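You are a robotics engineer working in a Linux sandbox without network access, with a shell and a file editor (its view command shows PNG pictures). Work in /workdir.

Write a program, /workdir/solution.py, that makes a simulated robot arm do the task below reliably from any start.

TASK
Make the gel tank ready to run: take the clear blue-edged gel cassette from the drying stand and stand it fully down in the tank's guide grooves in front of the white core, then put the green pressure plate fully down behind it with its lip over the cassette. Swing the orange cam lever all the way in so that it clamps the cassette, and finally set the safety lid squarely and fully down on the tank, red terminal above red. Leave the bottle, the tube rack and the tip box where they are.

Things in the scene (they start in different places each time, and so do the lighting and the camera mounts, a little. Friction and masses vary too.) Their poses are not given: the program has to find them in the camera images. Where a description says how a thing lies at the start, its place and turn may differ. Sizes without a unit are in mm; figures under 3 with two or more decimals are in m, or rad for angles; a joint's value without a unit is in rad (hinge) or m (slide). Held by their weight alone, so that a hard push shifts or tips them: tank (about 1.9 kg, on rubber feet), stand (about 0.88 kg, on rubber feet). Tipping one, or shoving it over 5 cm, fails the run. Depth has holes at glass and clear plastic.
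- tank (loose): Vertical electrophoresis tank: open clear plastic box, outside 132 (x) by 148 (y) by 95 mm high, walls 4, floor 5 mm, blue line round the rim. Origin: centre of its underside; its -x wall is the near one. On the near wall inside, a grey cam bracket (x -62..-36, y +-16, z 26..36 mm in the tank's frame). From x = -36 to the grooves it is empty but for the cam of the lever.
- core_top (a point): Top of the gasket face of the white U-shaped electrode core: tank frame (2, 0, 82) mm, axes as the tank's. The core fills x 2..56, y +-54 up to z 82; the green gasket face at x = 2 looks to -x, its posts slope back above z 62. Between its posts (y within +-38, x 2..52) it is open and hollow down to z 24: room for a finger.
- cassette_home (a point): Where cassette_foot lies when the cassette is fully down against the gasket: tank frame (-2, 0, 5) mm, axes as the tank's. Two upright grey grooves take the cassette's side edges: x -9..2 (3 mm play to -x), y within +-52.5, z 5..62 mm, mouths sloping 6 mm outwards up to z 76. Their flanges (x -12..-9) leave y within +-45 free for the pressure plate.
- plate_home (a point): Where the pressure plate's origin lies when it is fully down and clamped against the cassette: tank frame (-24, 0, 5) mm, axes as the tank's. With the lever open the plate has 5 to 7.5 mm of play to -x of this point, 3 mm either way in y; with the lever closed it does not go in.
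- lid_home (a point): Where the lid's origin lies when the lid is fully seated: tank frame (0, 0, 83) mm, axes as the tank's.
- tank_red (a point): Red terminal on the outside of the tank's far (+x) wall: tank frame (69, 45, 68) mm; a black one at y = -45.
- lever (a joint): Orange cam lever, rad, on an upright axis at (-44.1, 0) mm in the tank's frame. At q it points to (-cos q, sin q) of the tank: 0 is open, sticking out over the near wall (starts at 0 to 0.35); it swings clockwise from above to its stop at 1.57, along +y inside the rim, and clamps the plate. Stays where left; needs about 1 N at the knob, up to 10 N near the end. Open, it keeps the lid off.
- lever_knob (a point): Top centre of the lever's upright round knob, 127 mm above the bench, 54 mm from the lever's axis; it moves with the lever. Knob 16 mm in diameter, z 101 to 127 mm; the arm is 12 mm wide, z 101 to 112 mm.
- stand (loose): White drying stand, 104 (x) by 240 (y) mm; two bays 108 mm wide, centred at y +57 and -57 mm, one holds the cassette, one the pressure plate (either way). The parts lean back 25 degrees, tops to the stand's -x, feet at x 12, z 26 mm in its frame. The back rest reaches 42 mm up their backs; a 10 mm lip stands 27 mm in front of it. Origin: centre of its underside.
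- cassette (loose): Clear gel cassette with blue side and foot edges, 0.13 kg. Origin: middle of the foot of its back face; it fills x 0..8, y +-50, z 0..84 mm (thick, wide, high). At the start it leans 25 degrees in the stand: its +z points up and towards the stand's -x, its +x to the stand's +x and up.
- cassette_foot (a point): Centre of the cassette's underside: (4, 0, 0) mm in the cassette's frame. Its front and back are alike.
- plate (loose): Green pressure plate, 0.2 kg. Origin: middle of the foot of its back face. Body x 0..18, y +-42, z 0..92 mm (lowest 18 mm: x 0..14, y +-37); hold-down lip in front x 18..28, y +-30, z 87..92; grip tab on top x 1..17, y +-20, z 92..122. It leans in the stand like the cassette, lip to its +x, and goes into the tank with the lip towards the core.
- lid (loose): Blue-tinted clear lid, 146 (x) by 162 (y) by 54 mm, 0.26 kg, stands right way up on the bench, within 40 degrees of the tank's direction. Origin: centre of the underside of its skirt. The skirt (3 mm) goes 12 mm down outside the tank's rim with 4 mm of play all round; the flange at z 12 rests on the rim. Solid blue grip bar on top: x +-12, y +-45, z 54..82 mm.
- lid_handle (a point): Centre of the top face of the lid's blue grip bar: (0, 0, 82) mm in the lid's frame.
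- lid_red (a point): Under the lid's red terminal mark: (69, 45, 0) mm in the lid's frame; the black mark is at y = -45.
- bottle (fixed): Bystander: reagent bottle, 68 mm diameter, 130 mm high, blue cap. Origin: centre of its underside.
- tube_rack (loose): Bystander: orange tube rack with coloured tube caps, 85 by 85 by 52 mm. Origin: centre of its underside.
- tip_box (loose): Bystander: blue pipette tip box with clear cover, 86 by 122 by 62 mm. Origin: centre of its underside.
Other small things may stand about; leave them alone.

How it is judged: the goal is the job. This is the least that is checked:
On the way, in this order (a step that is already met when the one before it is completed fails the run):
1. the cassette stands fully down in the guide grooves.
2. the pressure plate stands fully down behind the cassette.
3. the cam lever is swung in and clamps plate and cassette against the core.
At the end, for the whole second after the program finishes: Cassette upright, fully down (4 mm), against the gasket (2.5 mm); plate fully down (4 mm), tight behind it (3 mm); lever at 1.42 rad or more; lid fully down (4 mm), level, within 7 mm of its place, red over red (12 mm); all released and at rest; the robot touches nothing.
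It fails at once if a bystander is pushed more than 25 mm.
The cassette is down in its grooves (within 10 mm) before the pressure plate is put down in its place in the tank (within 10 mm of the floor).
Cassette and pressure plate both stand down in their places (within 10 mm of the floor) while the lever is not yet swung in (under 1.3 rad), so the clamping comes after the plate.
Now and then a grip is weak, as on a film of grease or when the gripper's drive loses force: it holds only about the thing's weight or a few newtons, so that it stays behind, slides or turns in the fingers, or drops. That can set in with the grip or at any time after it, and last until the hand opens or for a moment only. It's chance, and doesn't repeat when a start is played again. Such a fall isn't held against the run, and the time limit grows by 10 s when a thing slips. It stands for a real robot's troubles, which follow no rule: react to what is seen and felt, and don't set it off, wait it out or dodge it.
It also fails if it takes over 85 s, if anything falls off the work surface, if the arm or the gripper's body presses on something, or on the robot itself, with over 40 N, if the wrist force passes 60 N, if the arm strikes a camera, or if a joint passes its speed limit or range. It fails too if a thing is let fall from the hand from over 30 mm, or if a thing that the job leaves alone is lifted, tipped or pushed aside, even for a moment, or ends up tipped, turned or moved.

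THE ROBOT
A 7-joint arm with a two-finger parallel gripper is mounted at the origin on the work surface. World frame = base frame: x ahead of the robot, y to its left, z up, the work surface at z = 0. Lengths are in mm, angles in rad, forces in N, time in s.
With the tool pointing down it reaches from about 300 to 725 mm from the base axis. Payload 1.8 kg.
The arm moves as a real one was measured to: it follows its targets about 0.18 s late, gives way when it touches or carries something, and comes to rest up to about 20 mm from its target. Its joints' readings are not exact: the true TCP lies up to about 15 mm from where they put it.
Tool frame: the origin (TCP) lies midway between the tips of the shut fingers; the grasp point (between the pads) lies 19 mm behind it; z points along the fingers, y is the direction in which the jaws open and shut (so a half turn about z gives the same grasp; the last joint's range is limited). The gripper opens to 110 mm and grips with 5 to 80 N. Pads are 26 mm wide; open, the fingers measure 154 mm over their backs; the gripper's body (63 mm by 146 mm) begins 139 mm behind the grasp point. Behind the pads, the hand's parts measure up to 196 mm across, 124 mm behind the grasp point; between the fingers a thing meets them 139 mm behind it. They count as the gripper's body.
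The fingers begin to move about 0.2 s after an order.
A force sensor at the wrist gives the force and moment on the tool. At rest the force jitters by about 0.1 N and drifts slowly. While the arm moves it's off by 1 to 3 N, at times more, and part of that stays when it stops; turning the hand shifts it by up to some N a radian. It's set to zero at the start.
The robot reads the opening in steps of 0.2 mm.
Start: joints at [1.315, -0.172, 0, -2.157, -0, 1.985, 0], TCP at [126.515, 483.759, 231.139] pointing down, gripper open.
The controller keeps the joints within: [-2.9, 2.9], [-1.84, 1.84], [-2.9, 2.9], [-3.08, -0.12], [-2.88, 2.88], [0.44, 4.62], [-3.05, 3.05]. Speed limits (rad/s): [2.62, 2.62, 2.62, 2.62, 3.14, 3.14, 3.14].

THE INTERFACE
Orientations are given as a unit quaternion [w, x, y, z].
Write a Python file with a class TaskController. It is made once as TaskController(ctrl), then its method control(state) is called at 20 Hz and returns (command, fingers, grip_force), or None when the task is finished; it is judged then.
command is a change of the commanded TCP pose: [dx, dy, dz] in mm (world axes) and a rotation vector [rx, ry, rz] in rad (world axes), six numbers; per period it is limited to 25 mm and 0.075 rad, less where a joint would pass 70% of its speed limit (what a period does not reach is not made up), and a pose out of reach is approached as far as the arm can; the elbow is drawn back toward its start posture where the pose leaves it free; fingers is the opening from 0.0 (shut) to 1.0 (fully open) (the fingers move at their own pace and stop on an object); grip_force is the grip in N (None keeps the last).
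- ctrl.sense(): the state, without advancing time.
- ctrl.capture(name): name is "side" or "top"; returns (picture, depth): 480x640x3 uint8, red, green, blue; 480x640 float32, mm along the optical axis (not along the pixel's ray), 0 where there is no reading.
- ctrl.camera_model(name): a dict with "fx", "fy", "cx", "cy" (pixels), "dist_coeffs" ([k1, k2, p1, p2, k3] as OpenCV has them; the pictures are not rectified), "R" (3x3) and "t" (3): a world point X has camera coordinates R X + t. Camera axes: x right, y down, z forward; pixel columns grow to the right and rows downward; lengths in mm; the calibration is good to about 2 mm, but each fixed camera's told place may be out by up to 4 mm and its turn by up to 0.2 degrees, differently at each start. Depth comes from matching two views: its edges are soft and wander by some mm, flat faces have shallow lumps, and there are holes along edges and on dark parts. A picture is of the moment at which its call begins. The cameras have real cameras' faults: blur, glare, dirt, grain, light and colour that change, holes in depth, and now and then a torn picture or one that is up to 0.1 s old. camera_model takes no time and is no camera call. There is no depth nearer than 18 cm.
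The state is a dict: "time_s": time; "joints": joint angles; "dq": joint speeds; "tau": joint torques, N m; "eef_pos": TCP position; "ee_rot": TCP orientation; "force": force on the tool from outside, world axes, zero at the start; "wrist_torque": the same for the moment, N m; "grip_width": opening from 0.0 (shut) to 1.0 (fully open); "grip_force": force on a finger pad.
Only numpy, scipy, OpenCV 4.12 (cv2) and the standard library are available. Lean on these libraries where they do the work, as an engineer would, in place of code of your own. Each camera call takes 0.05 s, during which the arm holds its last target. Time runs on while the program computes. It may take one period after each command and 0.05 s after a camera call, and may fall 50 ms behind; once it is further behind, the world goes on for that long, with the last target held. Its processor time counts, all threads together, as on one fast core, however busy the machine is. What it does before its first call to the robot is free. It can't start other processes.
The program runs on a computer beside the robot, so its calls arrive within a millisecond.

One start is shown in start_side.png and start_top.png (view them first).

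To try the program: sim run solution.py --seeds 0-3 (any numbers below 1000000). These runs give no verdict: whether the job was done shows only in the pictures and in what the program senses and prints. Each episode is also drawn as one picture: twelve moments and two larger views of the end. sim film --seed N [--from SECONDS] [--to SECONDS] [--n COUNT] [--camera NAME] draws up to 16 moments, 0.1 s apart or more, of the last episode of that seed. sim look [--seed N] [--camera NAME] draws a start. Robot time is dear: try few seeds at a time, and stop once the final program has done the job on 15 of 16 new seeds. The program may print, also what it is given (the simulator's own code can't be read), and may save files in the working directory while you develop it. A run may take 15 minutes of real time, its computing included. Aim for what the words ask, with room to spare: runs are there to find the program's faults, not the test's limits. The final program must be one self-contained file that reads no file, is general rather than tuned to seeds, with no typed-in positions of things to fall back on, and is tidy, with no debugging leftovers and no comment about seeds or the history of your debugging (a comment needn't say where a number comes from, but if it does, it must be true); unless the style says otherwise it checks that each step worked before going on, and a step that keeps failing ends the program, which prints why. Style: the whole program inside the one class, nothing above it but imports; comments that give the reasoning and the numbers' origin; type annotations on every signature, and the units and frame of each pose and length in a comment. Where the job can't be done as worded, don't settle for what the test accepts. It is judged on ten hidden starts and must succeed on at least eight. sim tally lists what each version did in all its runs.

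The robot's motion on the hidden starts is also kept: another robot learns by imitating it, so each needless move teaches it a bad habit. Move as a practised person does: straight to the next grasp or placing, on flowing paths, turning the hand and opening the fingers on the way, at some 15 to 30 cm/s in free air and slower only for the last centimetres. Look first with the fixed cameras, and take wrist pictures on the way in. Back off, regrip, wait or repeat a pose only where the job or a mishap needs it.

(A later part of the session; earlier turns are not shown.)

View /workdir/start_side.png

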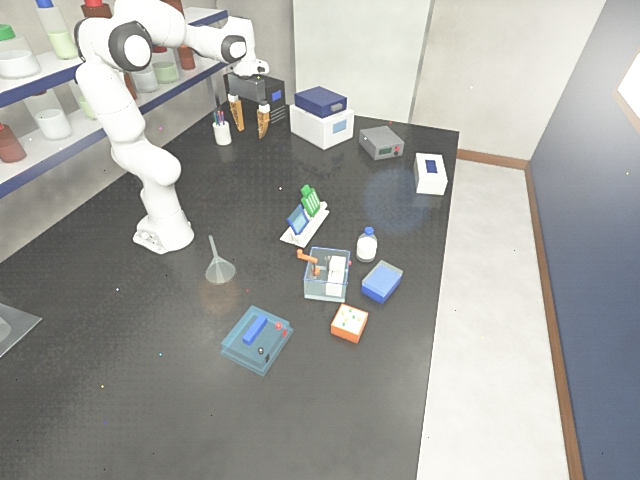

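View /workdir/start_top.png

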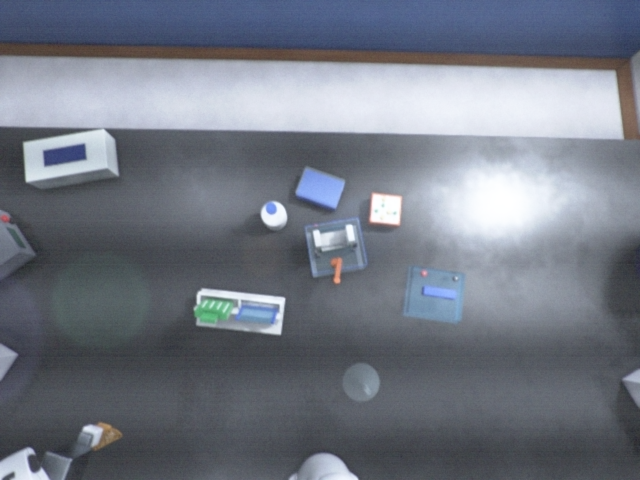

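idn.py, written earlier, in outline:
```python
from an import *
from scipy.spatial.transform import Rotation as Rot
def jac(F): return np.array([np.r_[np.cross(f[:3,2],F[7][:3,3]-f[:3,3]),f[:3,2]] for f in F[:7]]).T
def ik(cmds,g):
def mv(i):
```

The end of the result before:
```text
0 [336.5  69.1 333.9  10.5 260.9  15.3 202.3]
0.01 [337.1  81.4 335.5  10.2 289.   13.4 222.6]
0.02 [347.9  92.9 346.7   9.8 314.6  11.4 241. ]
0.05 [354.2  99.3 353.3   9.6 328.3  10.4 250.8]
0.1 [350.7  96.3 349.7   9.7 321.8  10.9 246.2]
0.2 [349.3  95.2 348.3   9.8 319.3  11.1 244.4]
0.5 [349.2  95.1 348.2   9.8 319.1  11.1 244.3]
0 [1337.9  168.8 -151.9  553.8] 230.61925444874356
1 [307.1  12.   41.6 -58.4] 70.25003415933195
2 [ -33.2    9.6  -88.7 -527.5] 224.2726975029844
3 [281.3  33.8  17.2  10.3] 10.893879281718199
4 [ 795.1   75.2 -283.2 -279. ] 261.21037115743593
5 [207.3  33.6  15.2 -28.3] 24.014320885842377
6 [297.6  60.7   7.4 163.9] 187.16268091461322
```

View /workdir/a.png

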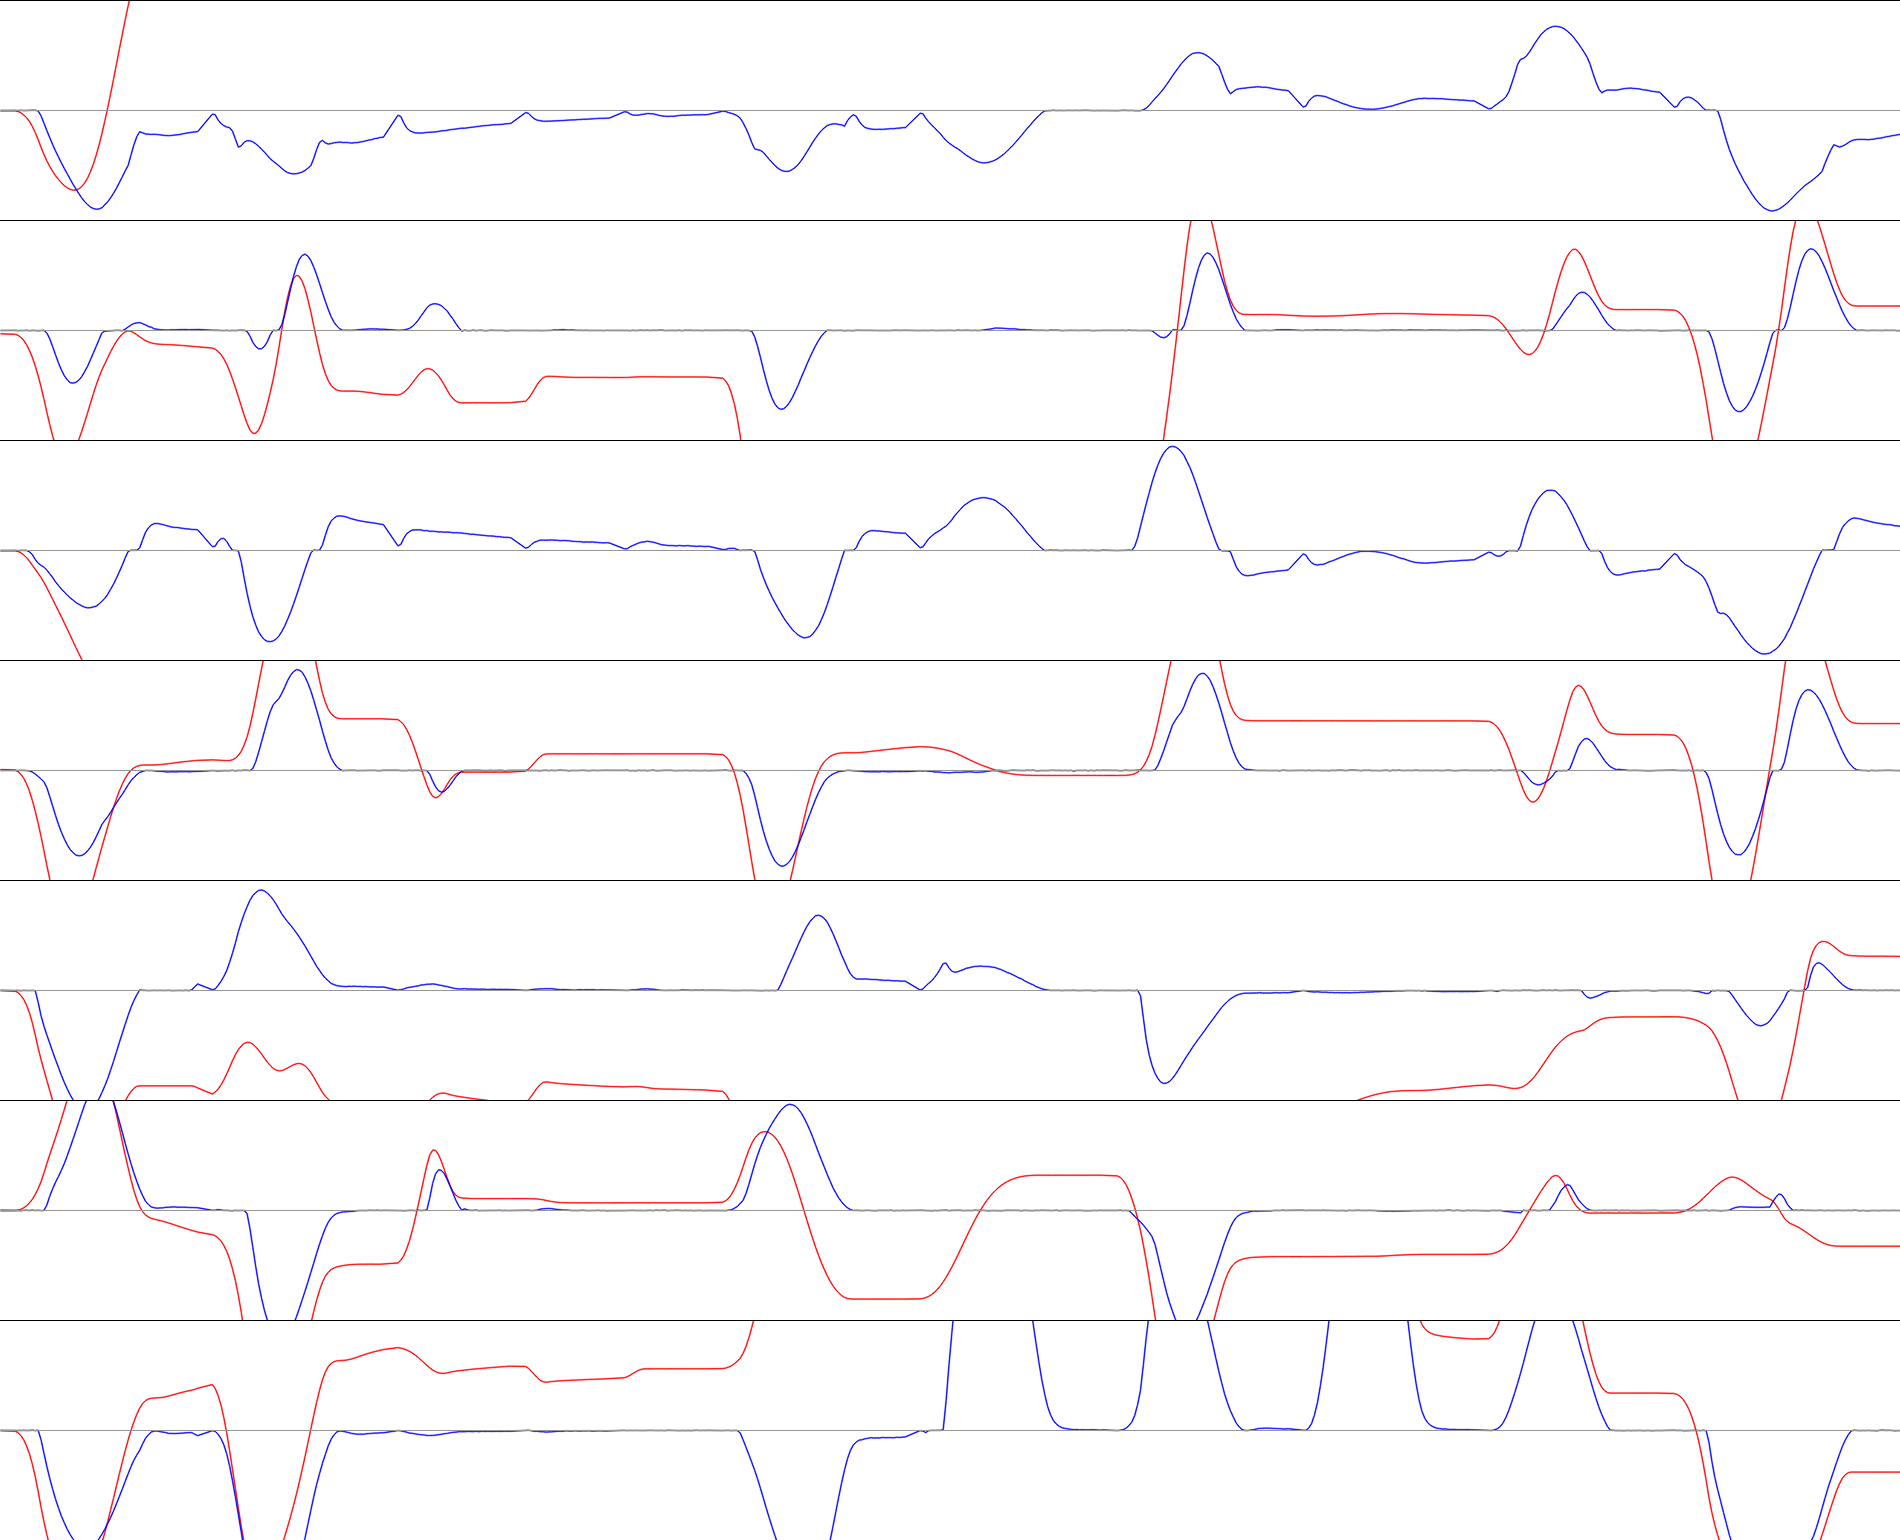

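```bash
cd /workdir; cat > idn2.py <<'E'
from idn import *
def ik(cmds,g,w,cap=9):
    q=q0.copy(); out=[]
    for C in cmds:
        for it in range(2):
            F=t.links(q,Z); J=jac(F)*W[:,None]; Ji=np.linalg.pinv(J)
            q=q+Ji@(t.difference(C,F[7])*W)+(np.clip(g*(np.eye(7)-Ji@J)@(w*(q0-q)),-cap,cap) if it==0 else 0)
        out.append(q)
    return np.array(out)
if __name__=='__main__':
  S,C=mv(0); T=np.array([s['time_s'] for s in S]); Q=np.array([s['joints'] for s in S]); DQ=np.array([s['dq'] for s in S])
  best=[]
  for w in([0,0,1,0,0,0,0],[0,1,1,1,1,1,0],[0,1,1,1,0,0,0],[0,0,1,0,1,0,0]):
   for g in(.02,.03,.05,.07,.1):
    e=ik(C,g,np.array(w))-Q; r=(e-.2*DQ).std(0); print(w,g,r*1e3); best.append((r.sum(),g,w))
  _,g,w=min(best); e=ik(C,g,np.array(w))-Q
  cv2.imwrite('a.png',np.vstack([plot(T,[(e[:,j]/.1,(0,0,255)),(DQ[:,j]*.18/.1,(255,0,0))]) for j in range(7)]))
  for j in range(7):
    m=abs(DQ[:,j])>.03; A=np.c_[DQ[:,j],np.gradient(DQ[:,j],T),np.sign(DQ[:,j]),np.ones(len(T))]; w=np.linalg.lstsq(A[m],e[m,j],rcond=None)[0]; print(j,w*1e3,(A@w-e[:,j])[m].std()*1e3)
E
python3 idn2.py
```

View /workdir/a.png

```text
[0, 0, 1, 0, 0, 0, 0] 0.02 [114.8  25.6 113.6  27.8  23.2  23.8  37.6]
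[0, 0, 1, 0, 0, 0, 0] 0.03 [54.9 24.  56.7 27.6 16.8 23.2 32.5]
[0, 0, 1, 0, 0, 0, 0] 0.05 [57.7 24.  59.4 27.4 29.7 23.1 36.2]
[0, 0, 1, 0, 0, 0, 0] 0.07 [93.9 24.3 93.6 27.4 37.8 23.2 40.5]
[0, 0, 1, 0, 0, 0, 0] 0.1 [128.5  24.7 127.1  27.3  45.2  23.4  45.3]
[0, 1, 1, 1, 1, 1, 0] 0.02 [90.4 25.6 89.4 27.7 22.4 23.3 39.9]
[0, 1, 1, 1, 1, 1, 0] 0.03 [21.9 24.4 23.1 27.6 16.7 22.7 37.1]
[0, 1, 1, 1, 1, 1, 0] 0.05 [59.2 24.5 57.4 27.5 28.4 22.6 41.2]
[0, 1, 1, 1, 1, 1, 0] 0.07 [99.8 24.7 97.  27.5 36.5 22.9 45.5]
[0, 1, 1, 1, 1, 1, 0] 0.1 [134.5  24.9 131.   27.5  44.2  23.3  50.2]
[0, 1, 1, 1, 0, 0, 0] 0.02 [117.1  25.5 116.   27.8  22.5  23.8  36.7]
[0, 1, 1, 1, 0, 0, 0] 0.03 [58.4 24.  60.2 27.6 17.6 23.3 32. ]
[0, 1, 1, 1, 0, 0, 0] 0.05 [60.6 24.  62.4 27.4 31.1 23.2 36.2]
[0, 1, 1, 1, 0, 0, 0] 0.07 [95.8 24.3 95.8 27.4 39.2 23.3 40.6]
[0, 1, 1, 1, 0, 0, 0] 0.1 [130.1  24.6 128.9  27.3  46.5  23.5  45.5]
[0, 0, 1, 0, 1, 0, 0] 0.02 [82.2 25.8 80.6 27.8 25.5 23.1 42.7]
[0, 0, 1, 0, 1, 0, 0] 0.03 [24.1 24.7 21.3 27.6 20.6 22.6 40.6]
[0, 0, 1, 0, 1, 0, 0] 0.05 [71.7 24.8 68.  27.6 31.1 22.6 45.1]
[0, 0, 1, 0, 1, 0, 0] 0.07 [110.4  24.9 106.2  27.6  39.3  22.9  49.5]
[0, 0, 1, 0, 1, 0, 0] 0.1 [143.7  25.1 139.1  27.7  47.3  23.5  54.3]
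0 [260.8  31.8 -20.9  -4. ] 17.578646567016627
1 [268.4  36.2  21.   -7.8] 9.164853763030214
2 [293.4  15.2 -18.2  -0.5] 21.262074952116034
3 [286.7  30.2  18.5   6.4] 9.210547083826347
4 [220.7  15.9  10.3  -3.3] 7.652699415105002
5 [220.5  20.5  22.3 -10. ] 6.715734159248813
6 [220.4  23.1  26.9   4.1] 6.435929724837806
```

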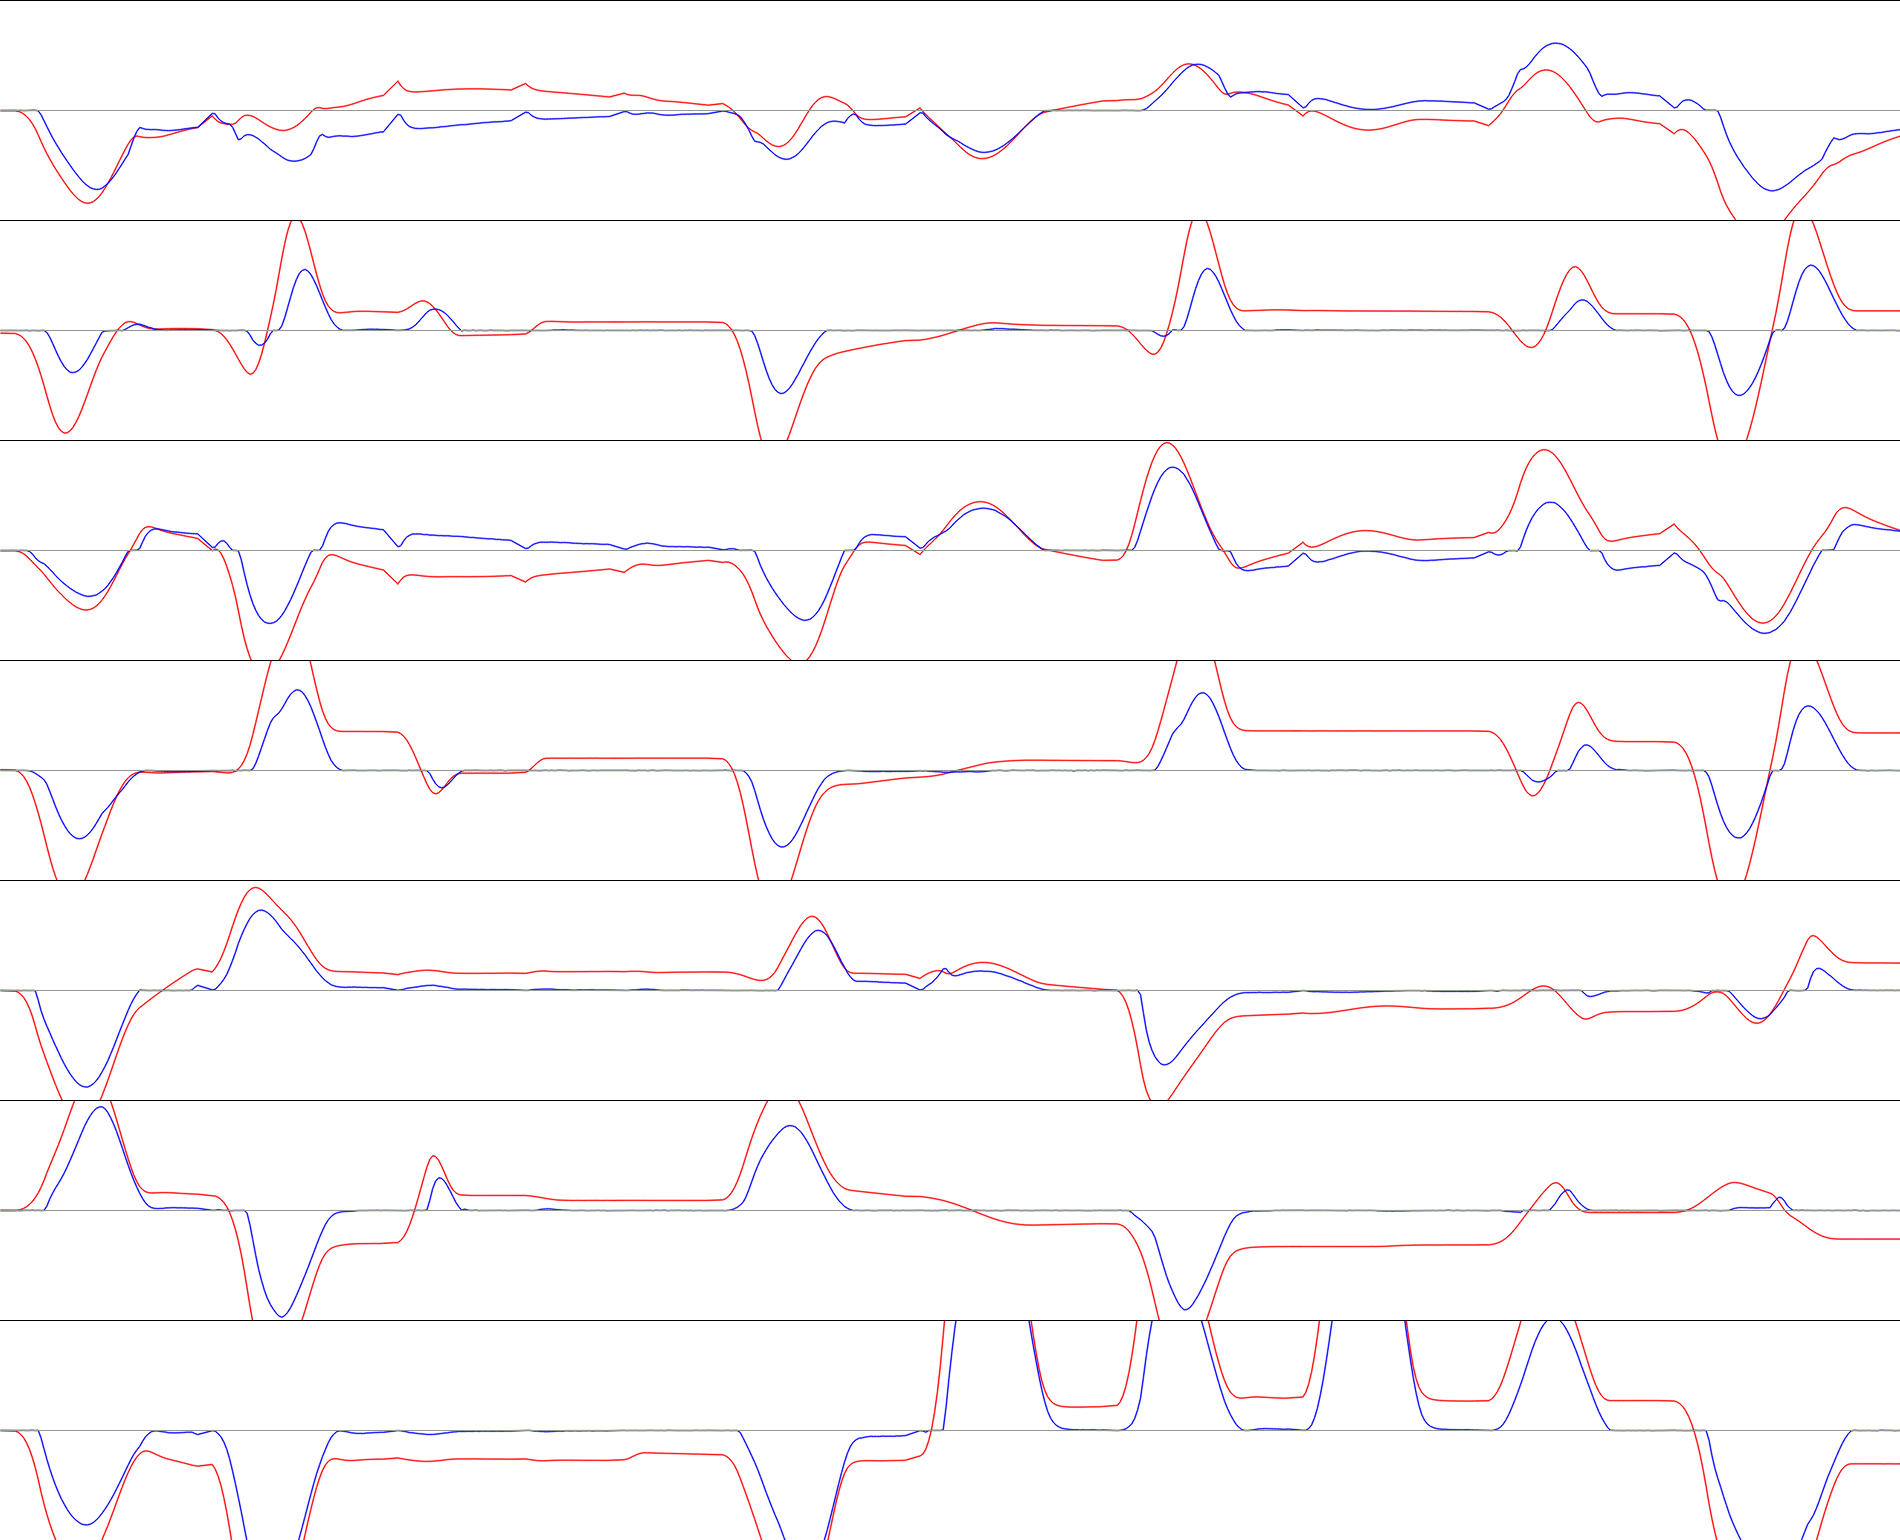

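```bash
cd /workdir; cat > idn3.py <<'E'
from idn2 import *
from scipy.optimize import least_squares
S,C=mv(0); T=np.array([s['time_s'] for s in S]); Q=np.array([s['joints'] for s in S]); DQ=np.array([s['dq'] for s in S]); TAU=np.array([s['tau'] for s in S])
# first-order IK around the measured posture, nullspace coordinate free
Fs=[t.links(q,Z) for q in Q]; Js=[jac(F)*W[:,None] for F in Fs]
Ns=np.array([np.linalg.svd(J)[2][-1] for J in Js]); Ns*=np.sign(Ns[:,2:3])
def solveik(q,Cc):
    for _ in range(3):
        F=t.links(q,Z); q=q+np.linalg.pinv(jac(F)*W[:,None])@(t.difference(Cc,F[7])*W)
    return q
E0=np.array([solveik(Q[i],C[i-1]) for i in range(len(Q))])-Q; E0[0]=0
DD=np.gradient(DQ,T,axis=0)
# per-sample: e = a dq + b ddq + c sign + d ; stuck joints get little weight
mov=abs(DQ)>.015
def res(p):
    a,b,c,d=p.reshape(4,7); r=E0-(a*DQ+b*DD+c*np.sign(DQ)*mov+d); w=np.where(mov,1,.1)
    n=(r*Ns*w*w).sum(1)/(Ns*Ns*w*w).sum(1); return np.r_[((r-n[:,None]*Ns)*w)[1:].ravel(),(d[0],d[2],c[0]-c[2],(a[0]-a[2]))]
r=least_squares(res,np.r_[[.2]*7,[.02]*7,[.015]*7,[0]*7],loss='soft_l1',f_scale=.004); print(r.x.reshape(4,7)*1e3); R=r.fun[:-4].reshape(-1,7); print([ (R[mov[1:,j],j].std()*1e3).round(1) for j in range(7)])
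for j in (0,1,2,3,4,5,6):
    m=mov[:,j]; A=np.c_[DQ[:,j],DD[:,j],np.sign(DQ[:,j]),np.sign(DQ[:,j])*abs(TAU[:,j]),np.ones(len(T)),TAU[:,j]]
    if j in(1,3,5): w=np.linalg.lstsq(A[m],E0[m,j],rcond=None)[0]; print(j,(w*1e3).round(2),(A@w-E0[:,j])[m].std()*1e3)
cv2.imwrite('a.png',np.vstack([plot(T,[((E0[:,j]-r.x[j]*DQ[:,j]-r.x[7+j]*DD[:,j])/.05,(0,0,255)),(np.clip(DQ[:,j]*3,-.9,.9),(255,0,0)),((TAU[:,j]-TAU[:,j].mean())/(10 if j<4 else 2),(0,150,0))]) for j in range(7)]))
E
python3 idn3.py
```

View /workdir/a.png

```text
[[159.7 234.2 165.7 245.4 176.8 169.1 174.6]
 [ 14.   26.2  17.   18.1   8.3  11.5  12.1]
 [  4.8  21.7   1.6  18.   15.9  23.9  28.2]
 [-13.3  -5.6  12.2   6.6   3.7  -8.6  -0.3]]
[np.float64(1.3), np.float64(9.0), np.float64(1.6), np.float64(8.4), np.float64(5.7), np.float64(6.0), np.float64(5.7)]
1 [233.4  21.6  17.2   0.1  19.1   1. ] 8.323844520492015
3 [246.3  18.2 272.6 -10.  -51.9   2.7] 7.66160804659821
5 [178.1  17.6  30.8  -7.  -67.4  20.6] 4.570950391637612
```

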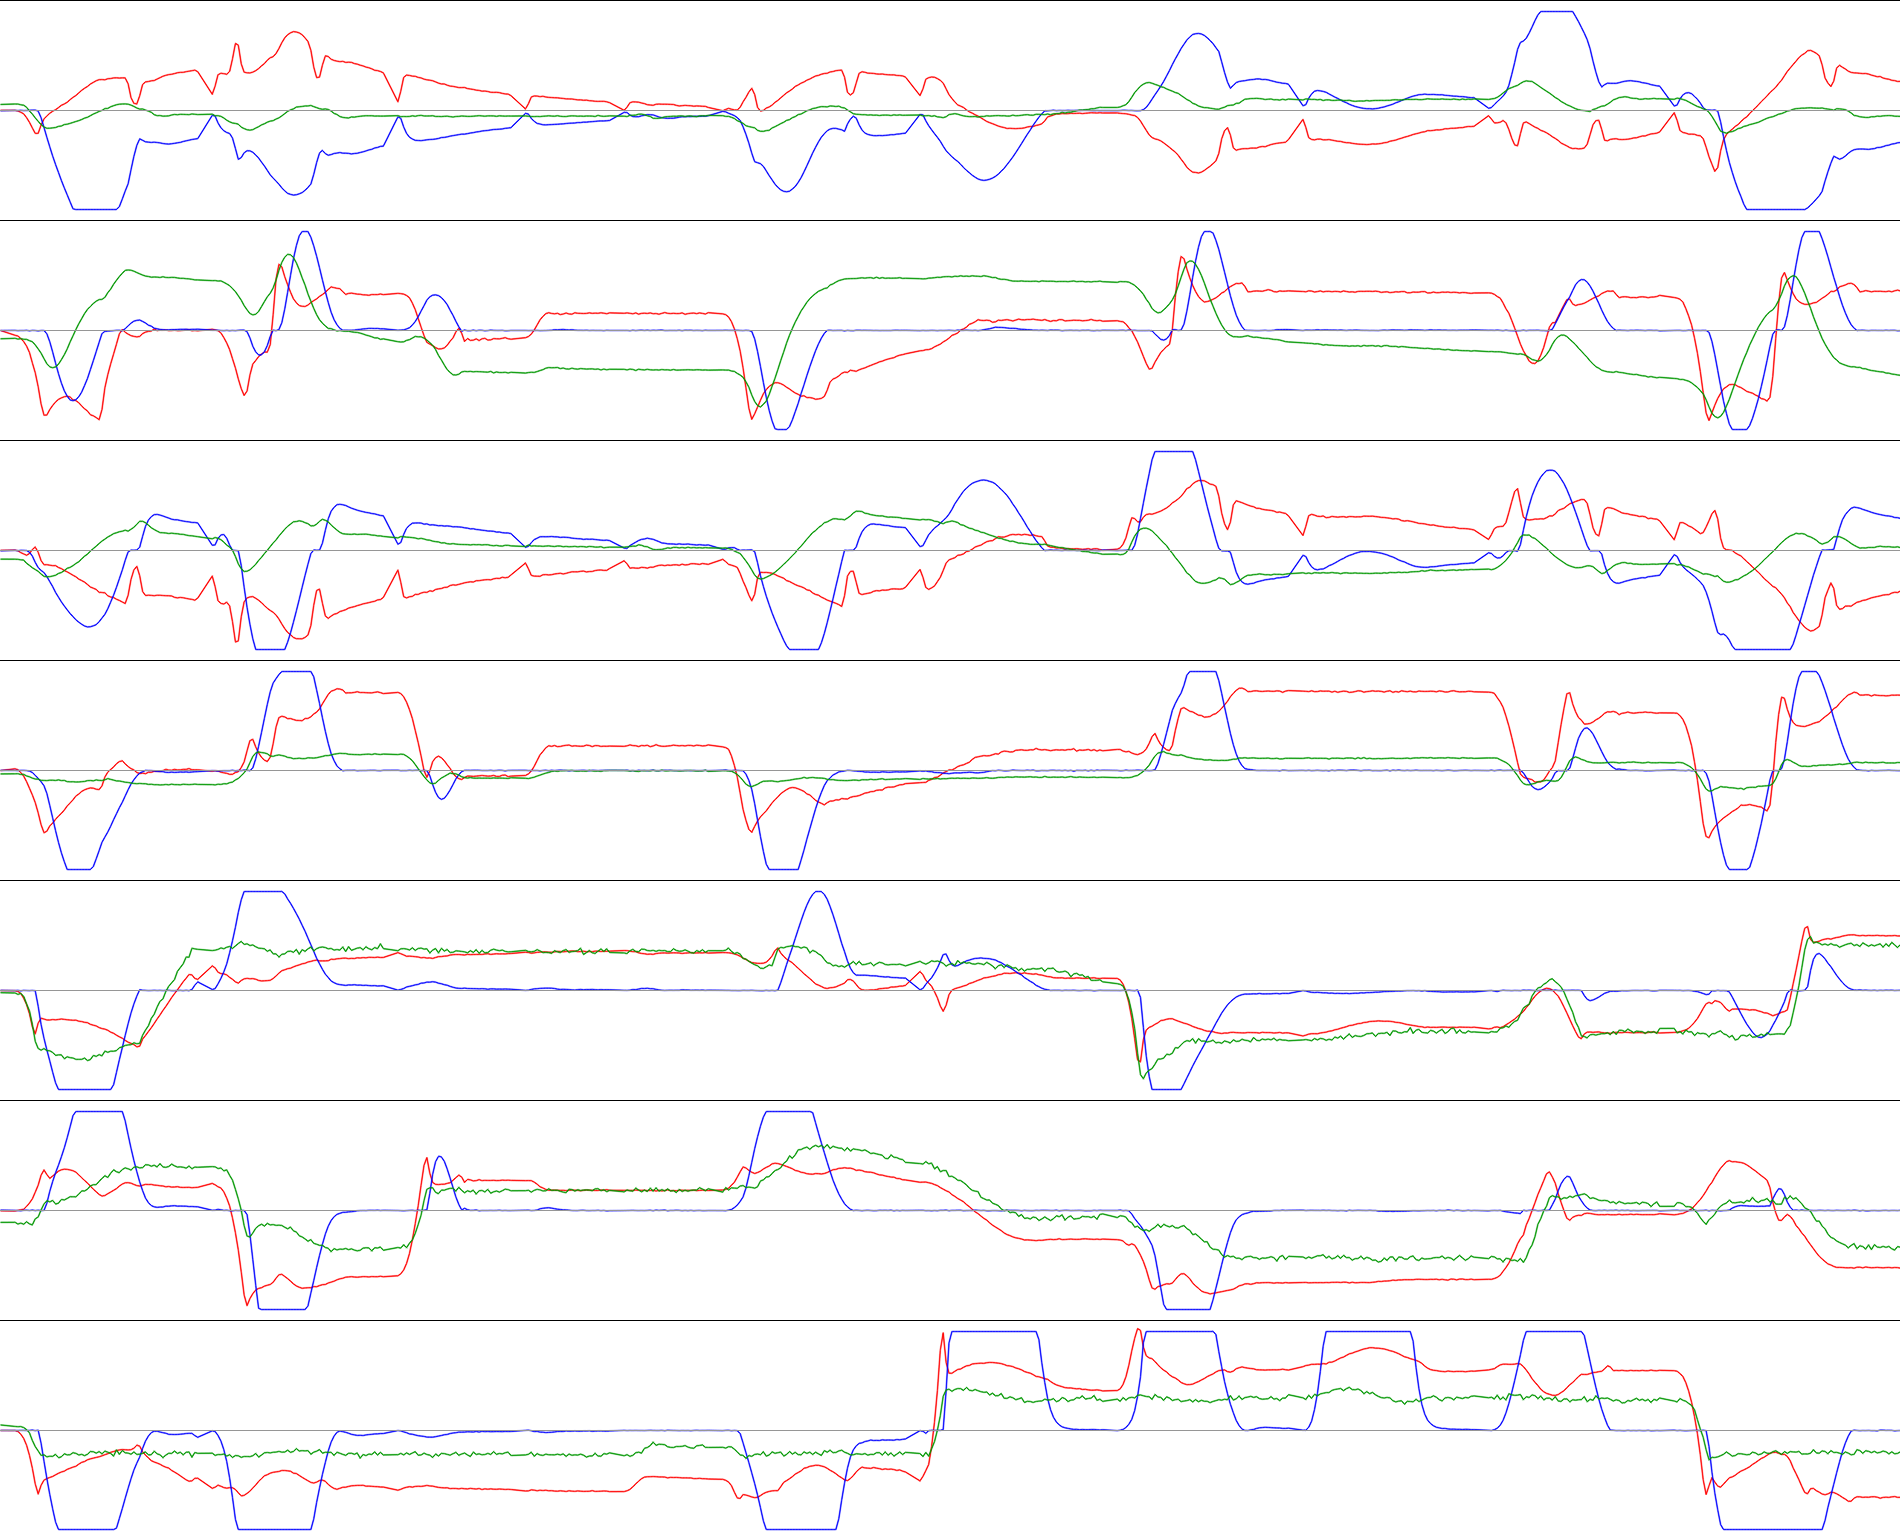

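```bash
cd /workdir; cat > idn4.py <<'E'
exec(open('idn3.py').read().split('# per-sample')[0])
mov=abs(DQ)>.01; Js=np.array(Js); sg=np.sign(DQ)*mov
def parts(p):
    kq=np.exp(p[:7]); kx=np.repeat([np.exp(p[7]),np.exp(p[8])],3); dq=p[9:16]; dx=np.repeat(p[16:18],3); f=p[18:25]; lag=p[25]; mq=p[26:33]; mx=np.repeat([p[33],0],3)
    K=np.einsum('nki,k,nkj->nij',Js,kx,Js)+np.diag(kq); D=np.einsum('nki,k,nkj->nij',Js,dx,Js)+np.diag(dq); M=np.einsum('nki,k,nkj->nij',Js,mx,Js)+np.diag(mq)
    u=np.einsum('nij,nj->ni',K,E0-lag*DQ-lag*lag/2*DD)-np.einsum('nij,nj->ni',D,DQ)-np.einsum('nij,nj->ni',M,DD)
    w=np.where(mov,1,.03); kn=np.einsum('nij,nj->ni',K,Ns); r=u-f*sg
    n=(r*kn*w*w).sum(1)/(kn*kn*w*w).sum(1); u=u-n[:,None]*kn; return u,w,f,K
p0=np.r_[np.log([40,30,50,25,35,25,10,750,15]),[4,6,5,5,3,2,1],37,2,[1.2,1.2,1,1.2,.8,.5,.3],.1,[.5,.5,.3,.3,.1,.1,.05],2]
def res(p):
    u,w,f,K=parts(p); return np.r_[((u-f*sg)*w)[1:].ravel(),(p-p0)[:7]*3,(p[7]-p0[7])*3,(p[18:25]-p0[18:25])*1]
r=least_squares(res,p0,loss='soft_l1',f_scale=.15); p=r.x; np.set_printoptions(precision=2); print(np.exp(p[:9]),p[9:18],p[18:25],p[25],p[26:]); np.save('p.npy',p)
u,w,f,K=parts(p); print([((u-f*sg)[mov[:,j],j]).std().round(2) for j in range(7)])
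cv2.imwrite('a.png',np.vstack([plot(T,[(u[:,j]/f[j]/2,(0,0,255)),(sg[:,j]/2,(255,0,0))]) for j in range(7)]))
E
python3 idn4.py
```

View /workdir/a.png

```text
[39.92  4.62 16.19  4.    7.59  5.41  5.89  8.83  0.  ] [31.64  4.02 12.64  3.56  6.04  4.34  4.69  6.33 -0.01] [0.24 0.08 0.07 0.07 0.13 0.09 0.15] -0.6188217089159805 [-7.01 -0.75 -2.84 -0.69 -1.39 -0.98 -1.05 -1.47]
[np.float64(0.01), np.float64(0.04), np.float64(0.03), np.float64(0.04), np.float64(0.04), np.float64(0.03), np.float64(0.03)]
```

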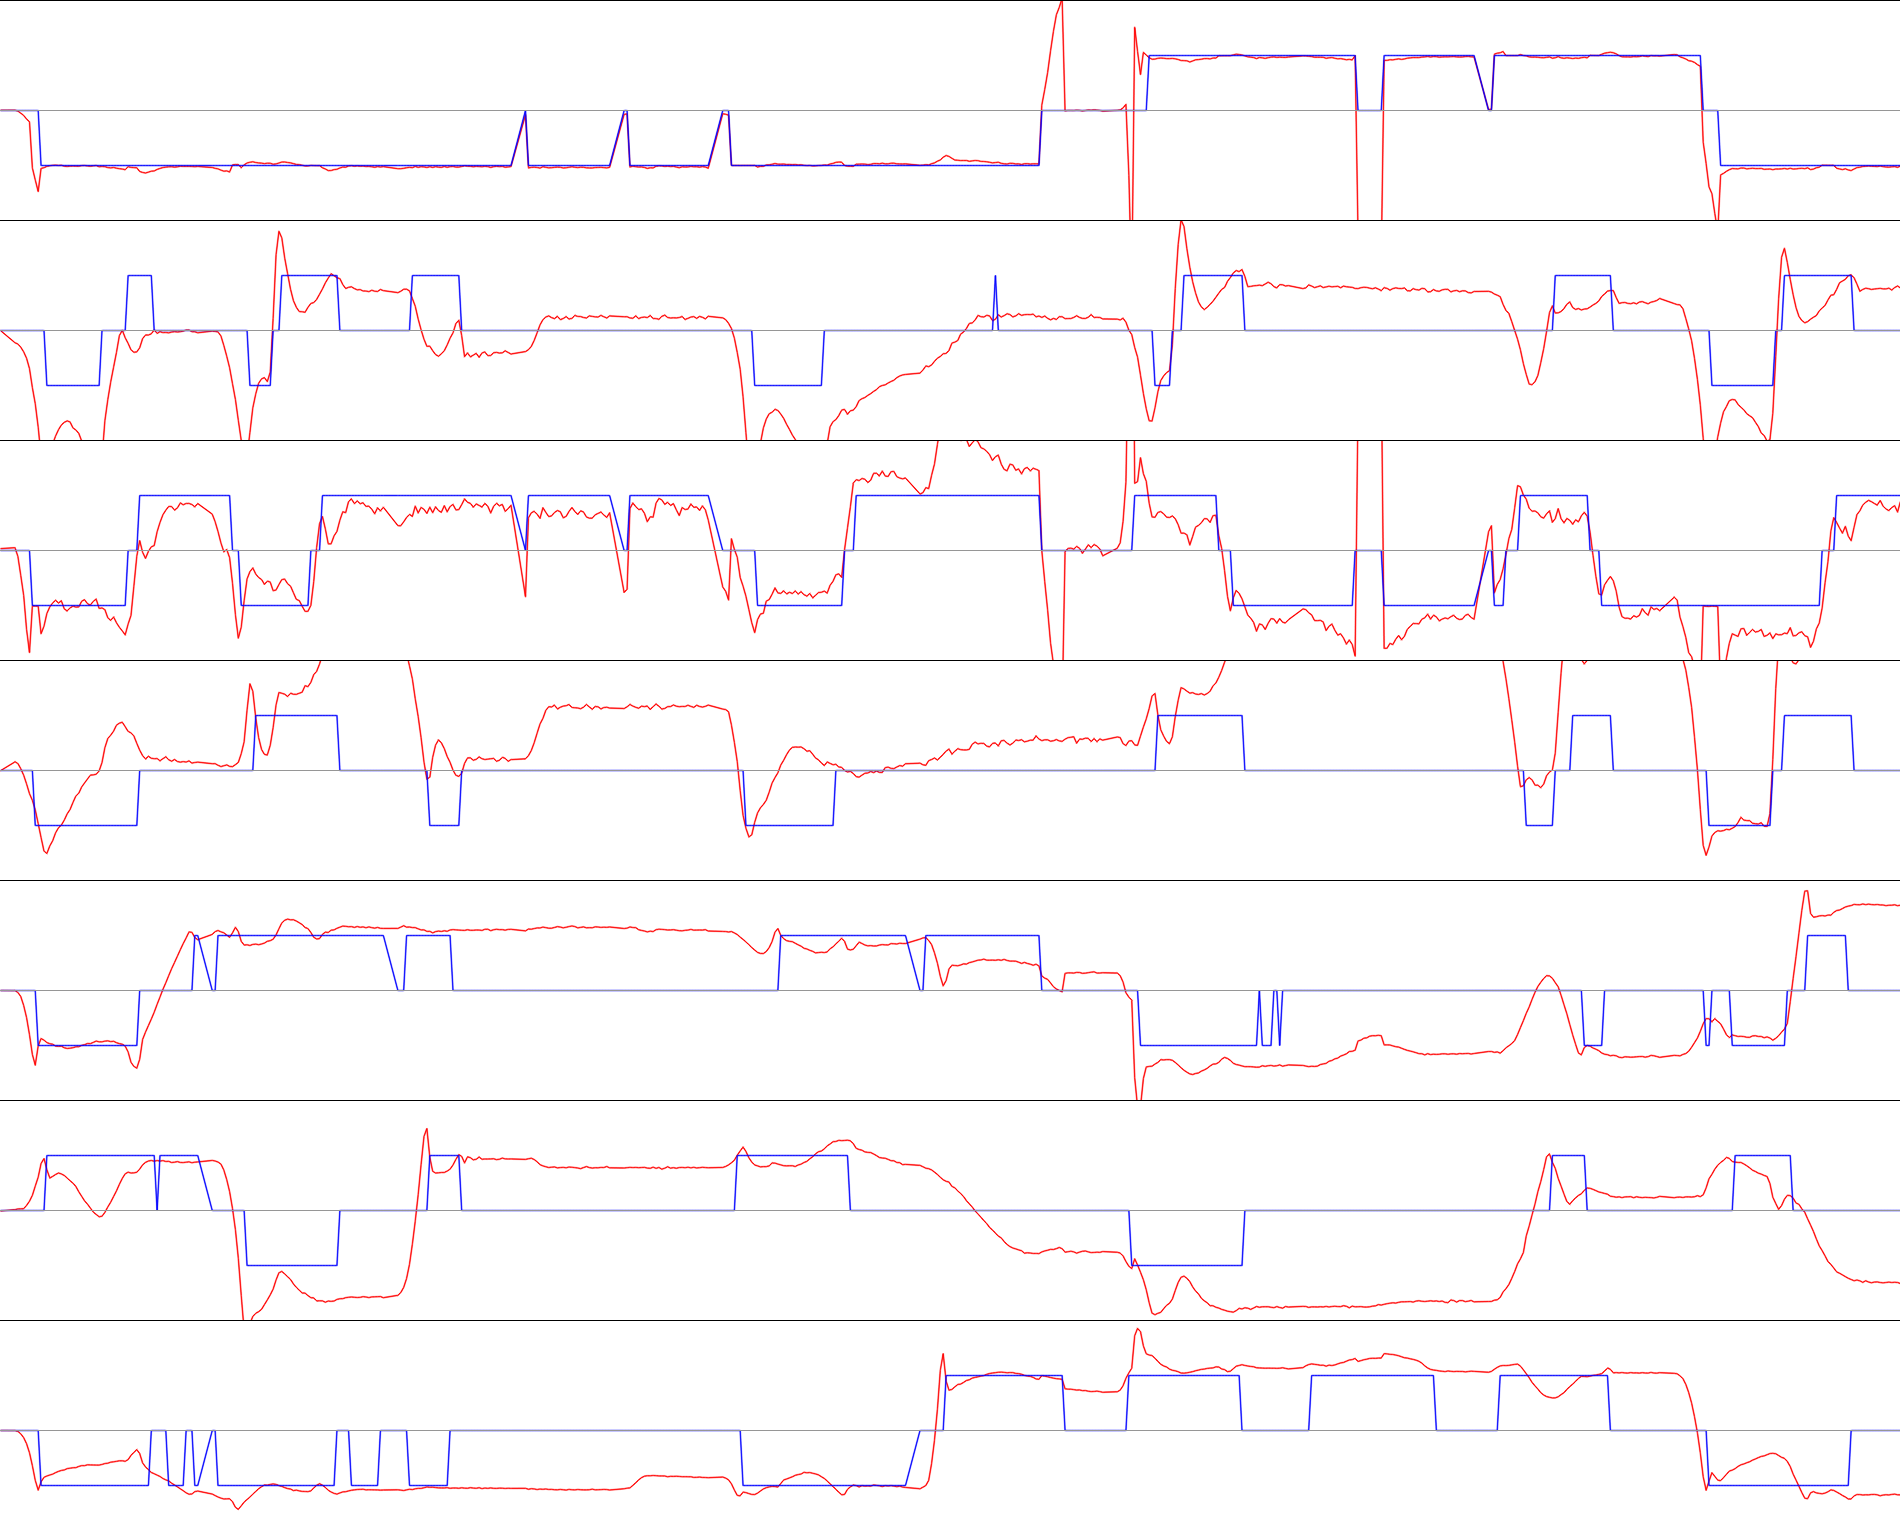

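```bash
cd /workdir; python3 - <<'E'
s=open('idn4.py').read()
s=s.replace("(p-p0)[:7]*3,(p[7]-p0[7])*3,(p[18:25]-p0[18:25])*1]","(p-p0)[:7]*300,(p[7:9]-p0[7:9])*3,(p[18:25]-p0[18:25])*1,(p[9:18]/p0[9:18]-1)*3]")
open('idn4.py','w').write(s)
E
python3 idn4.py
```

View /workdir/a.png

```text
[40.   30.   50.   25.   35.   25.   10.    7.01  3.44] [ 4.07  5.46  4.46  4.58  3.14  2.63  0.92 -2.06  0.39] [0.22 0.45 0.23 0.34 0.61 0.45 0.32] 0.08289228472127017 [0.48 0.74 0.6  0.38 0.17 0.23 0.1  0.3 ]
[np.float64(0.03), np.float64(0.28), np.float64(0.04), np.float64(0.23), np.float64(0.15), np.float64(0.17), np.float64(0.05)]
```

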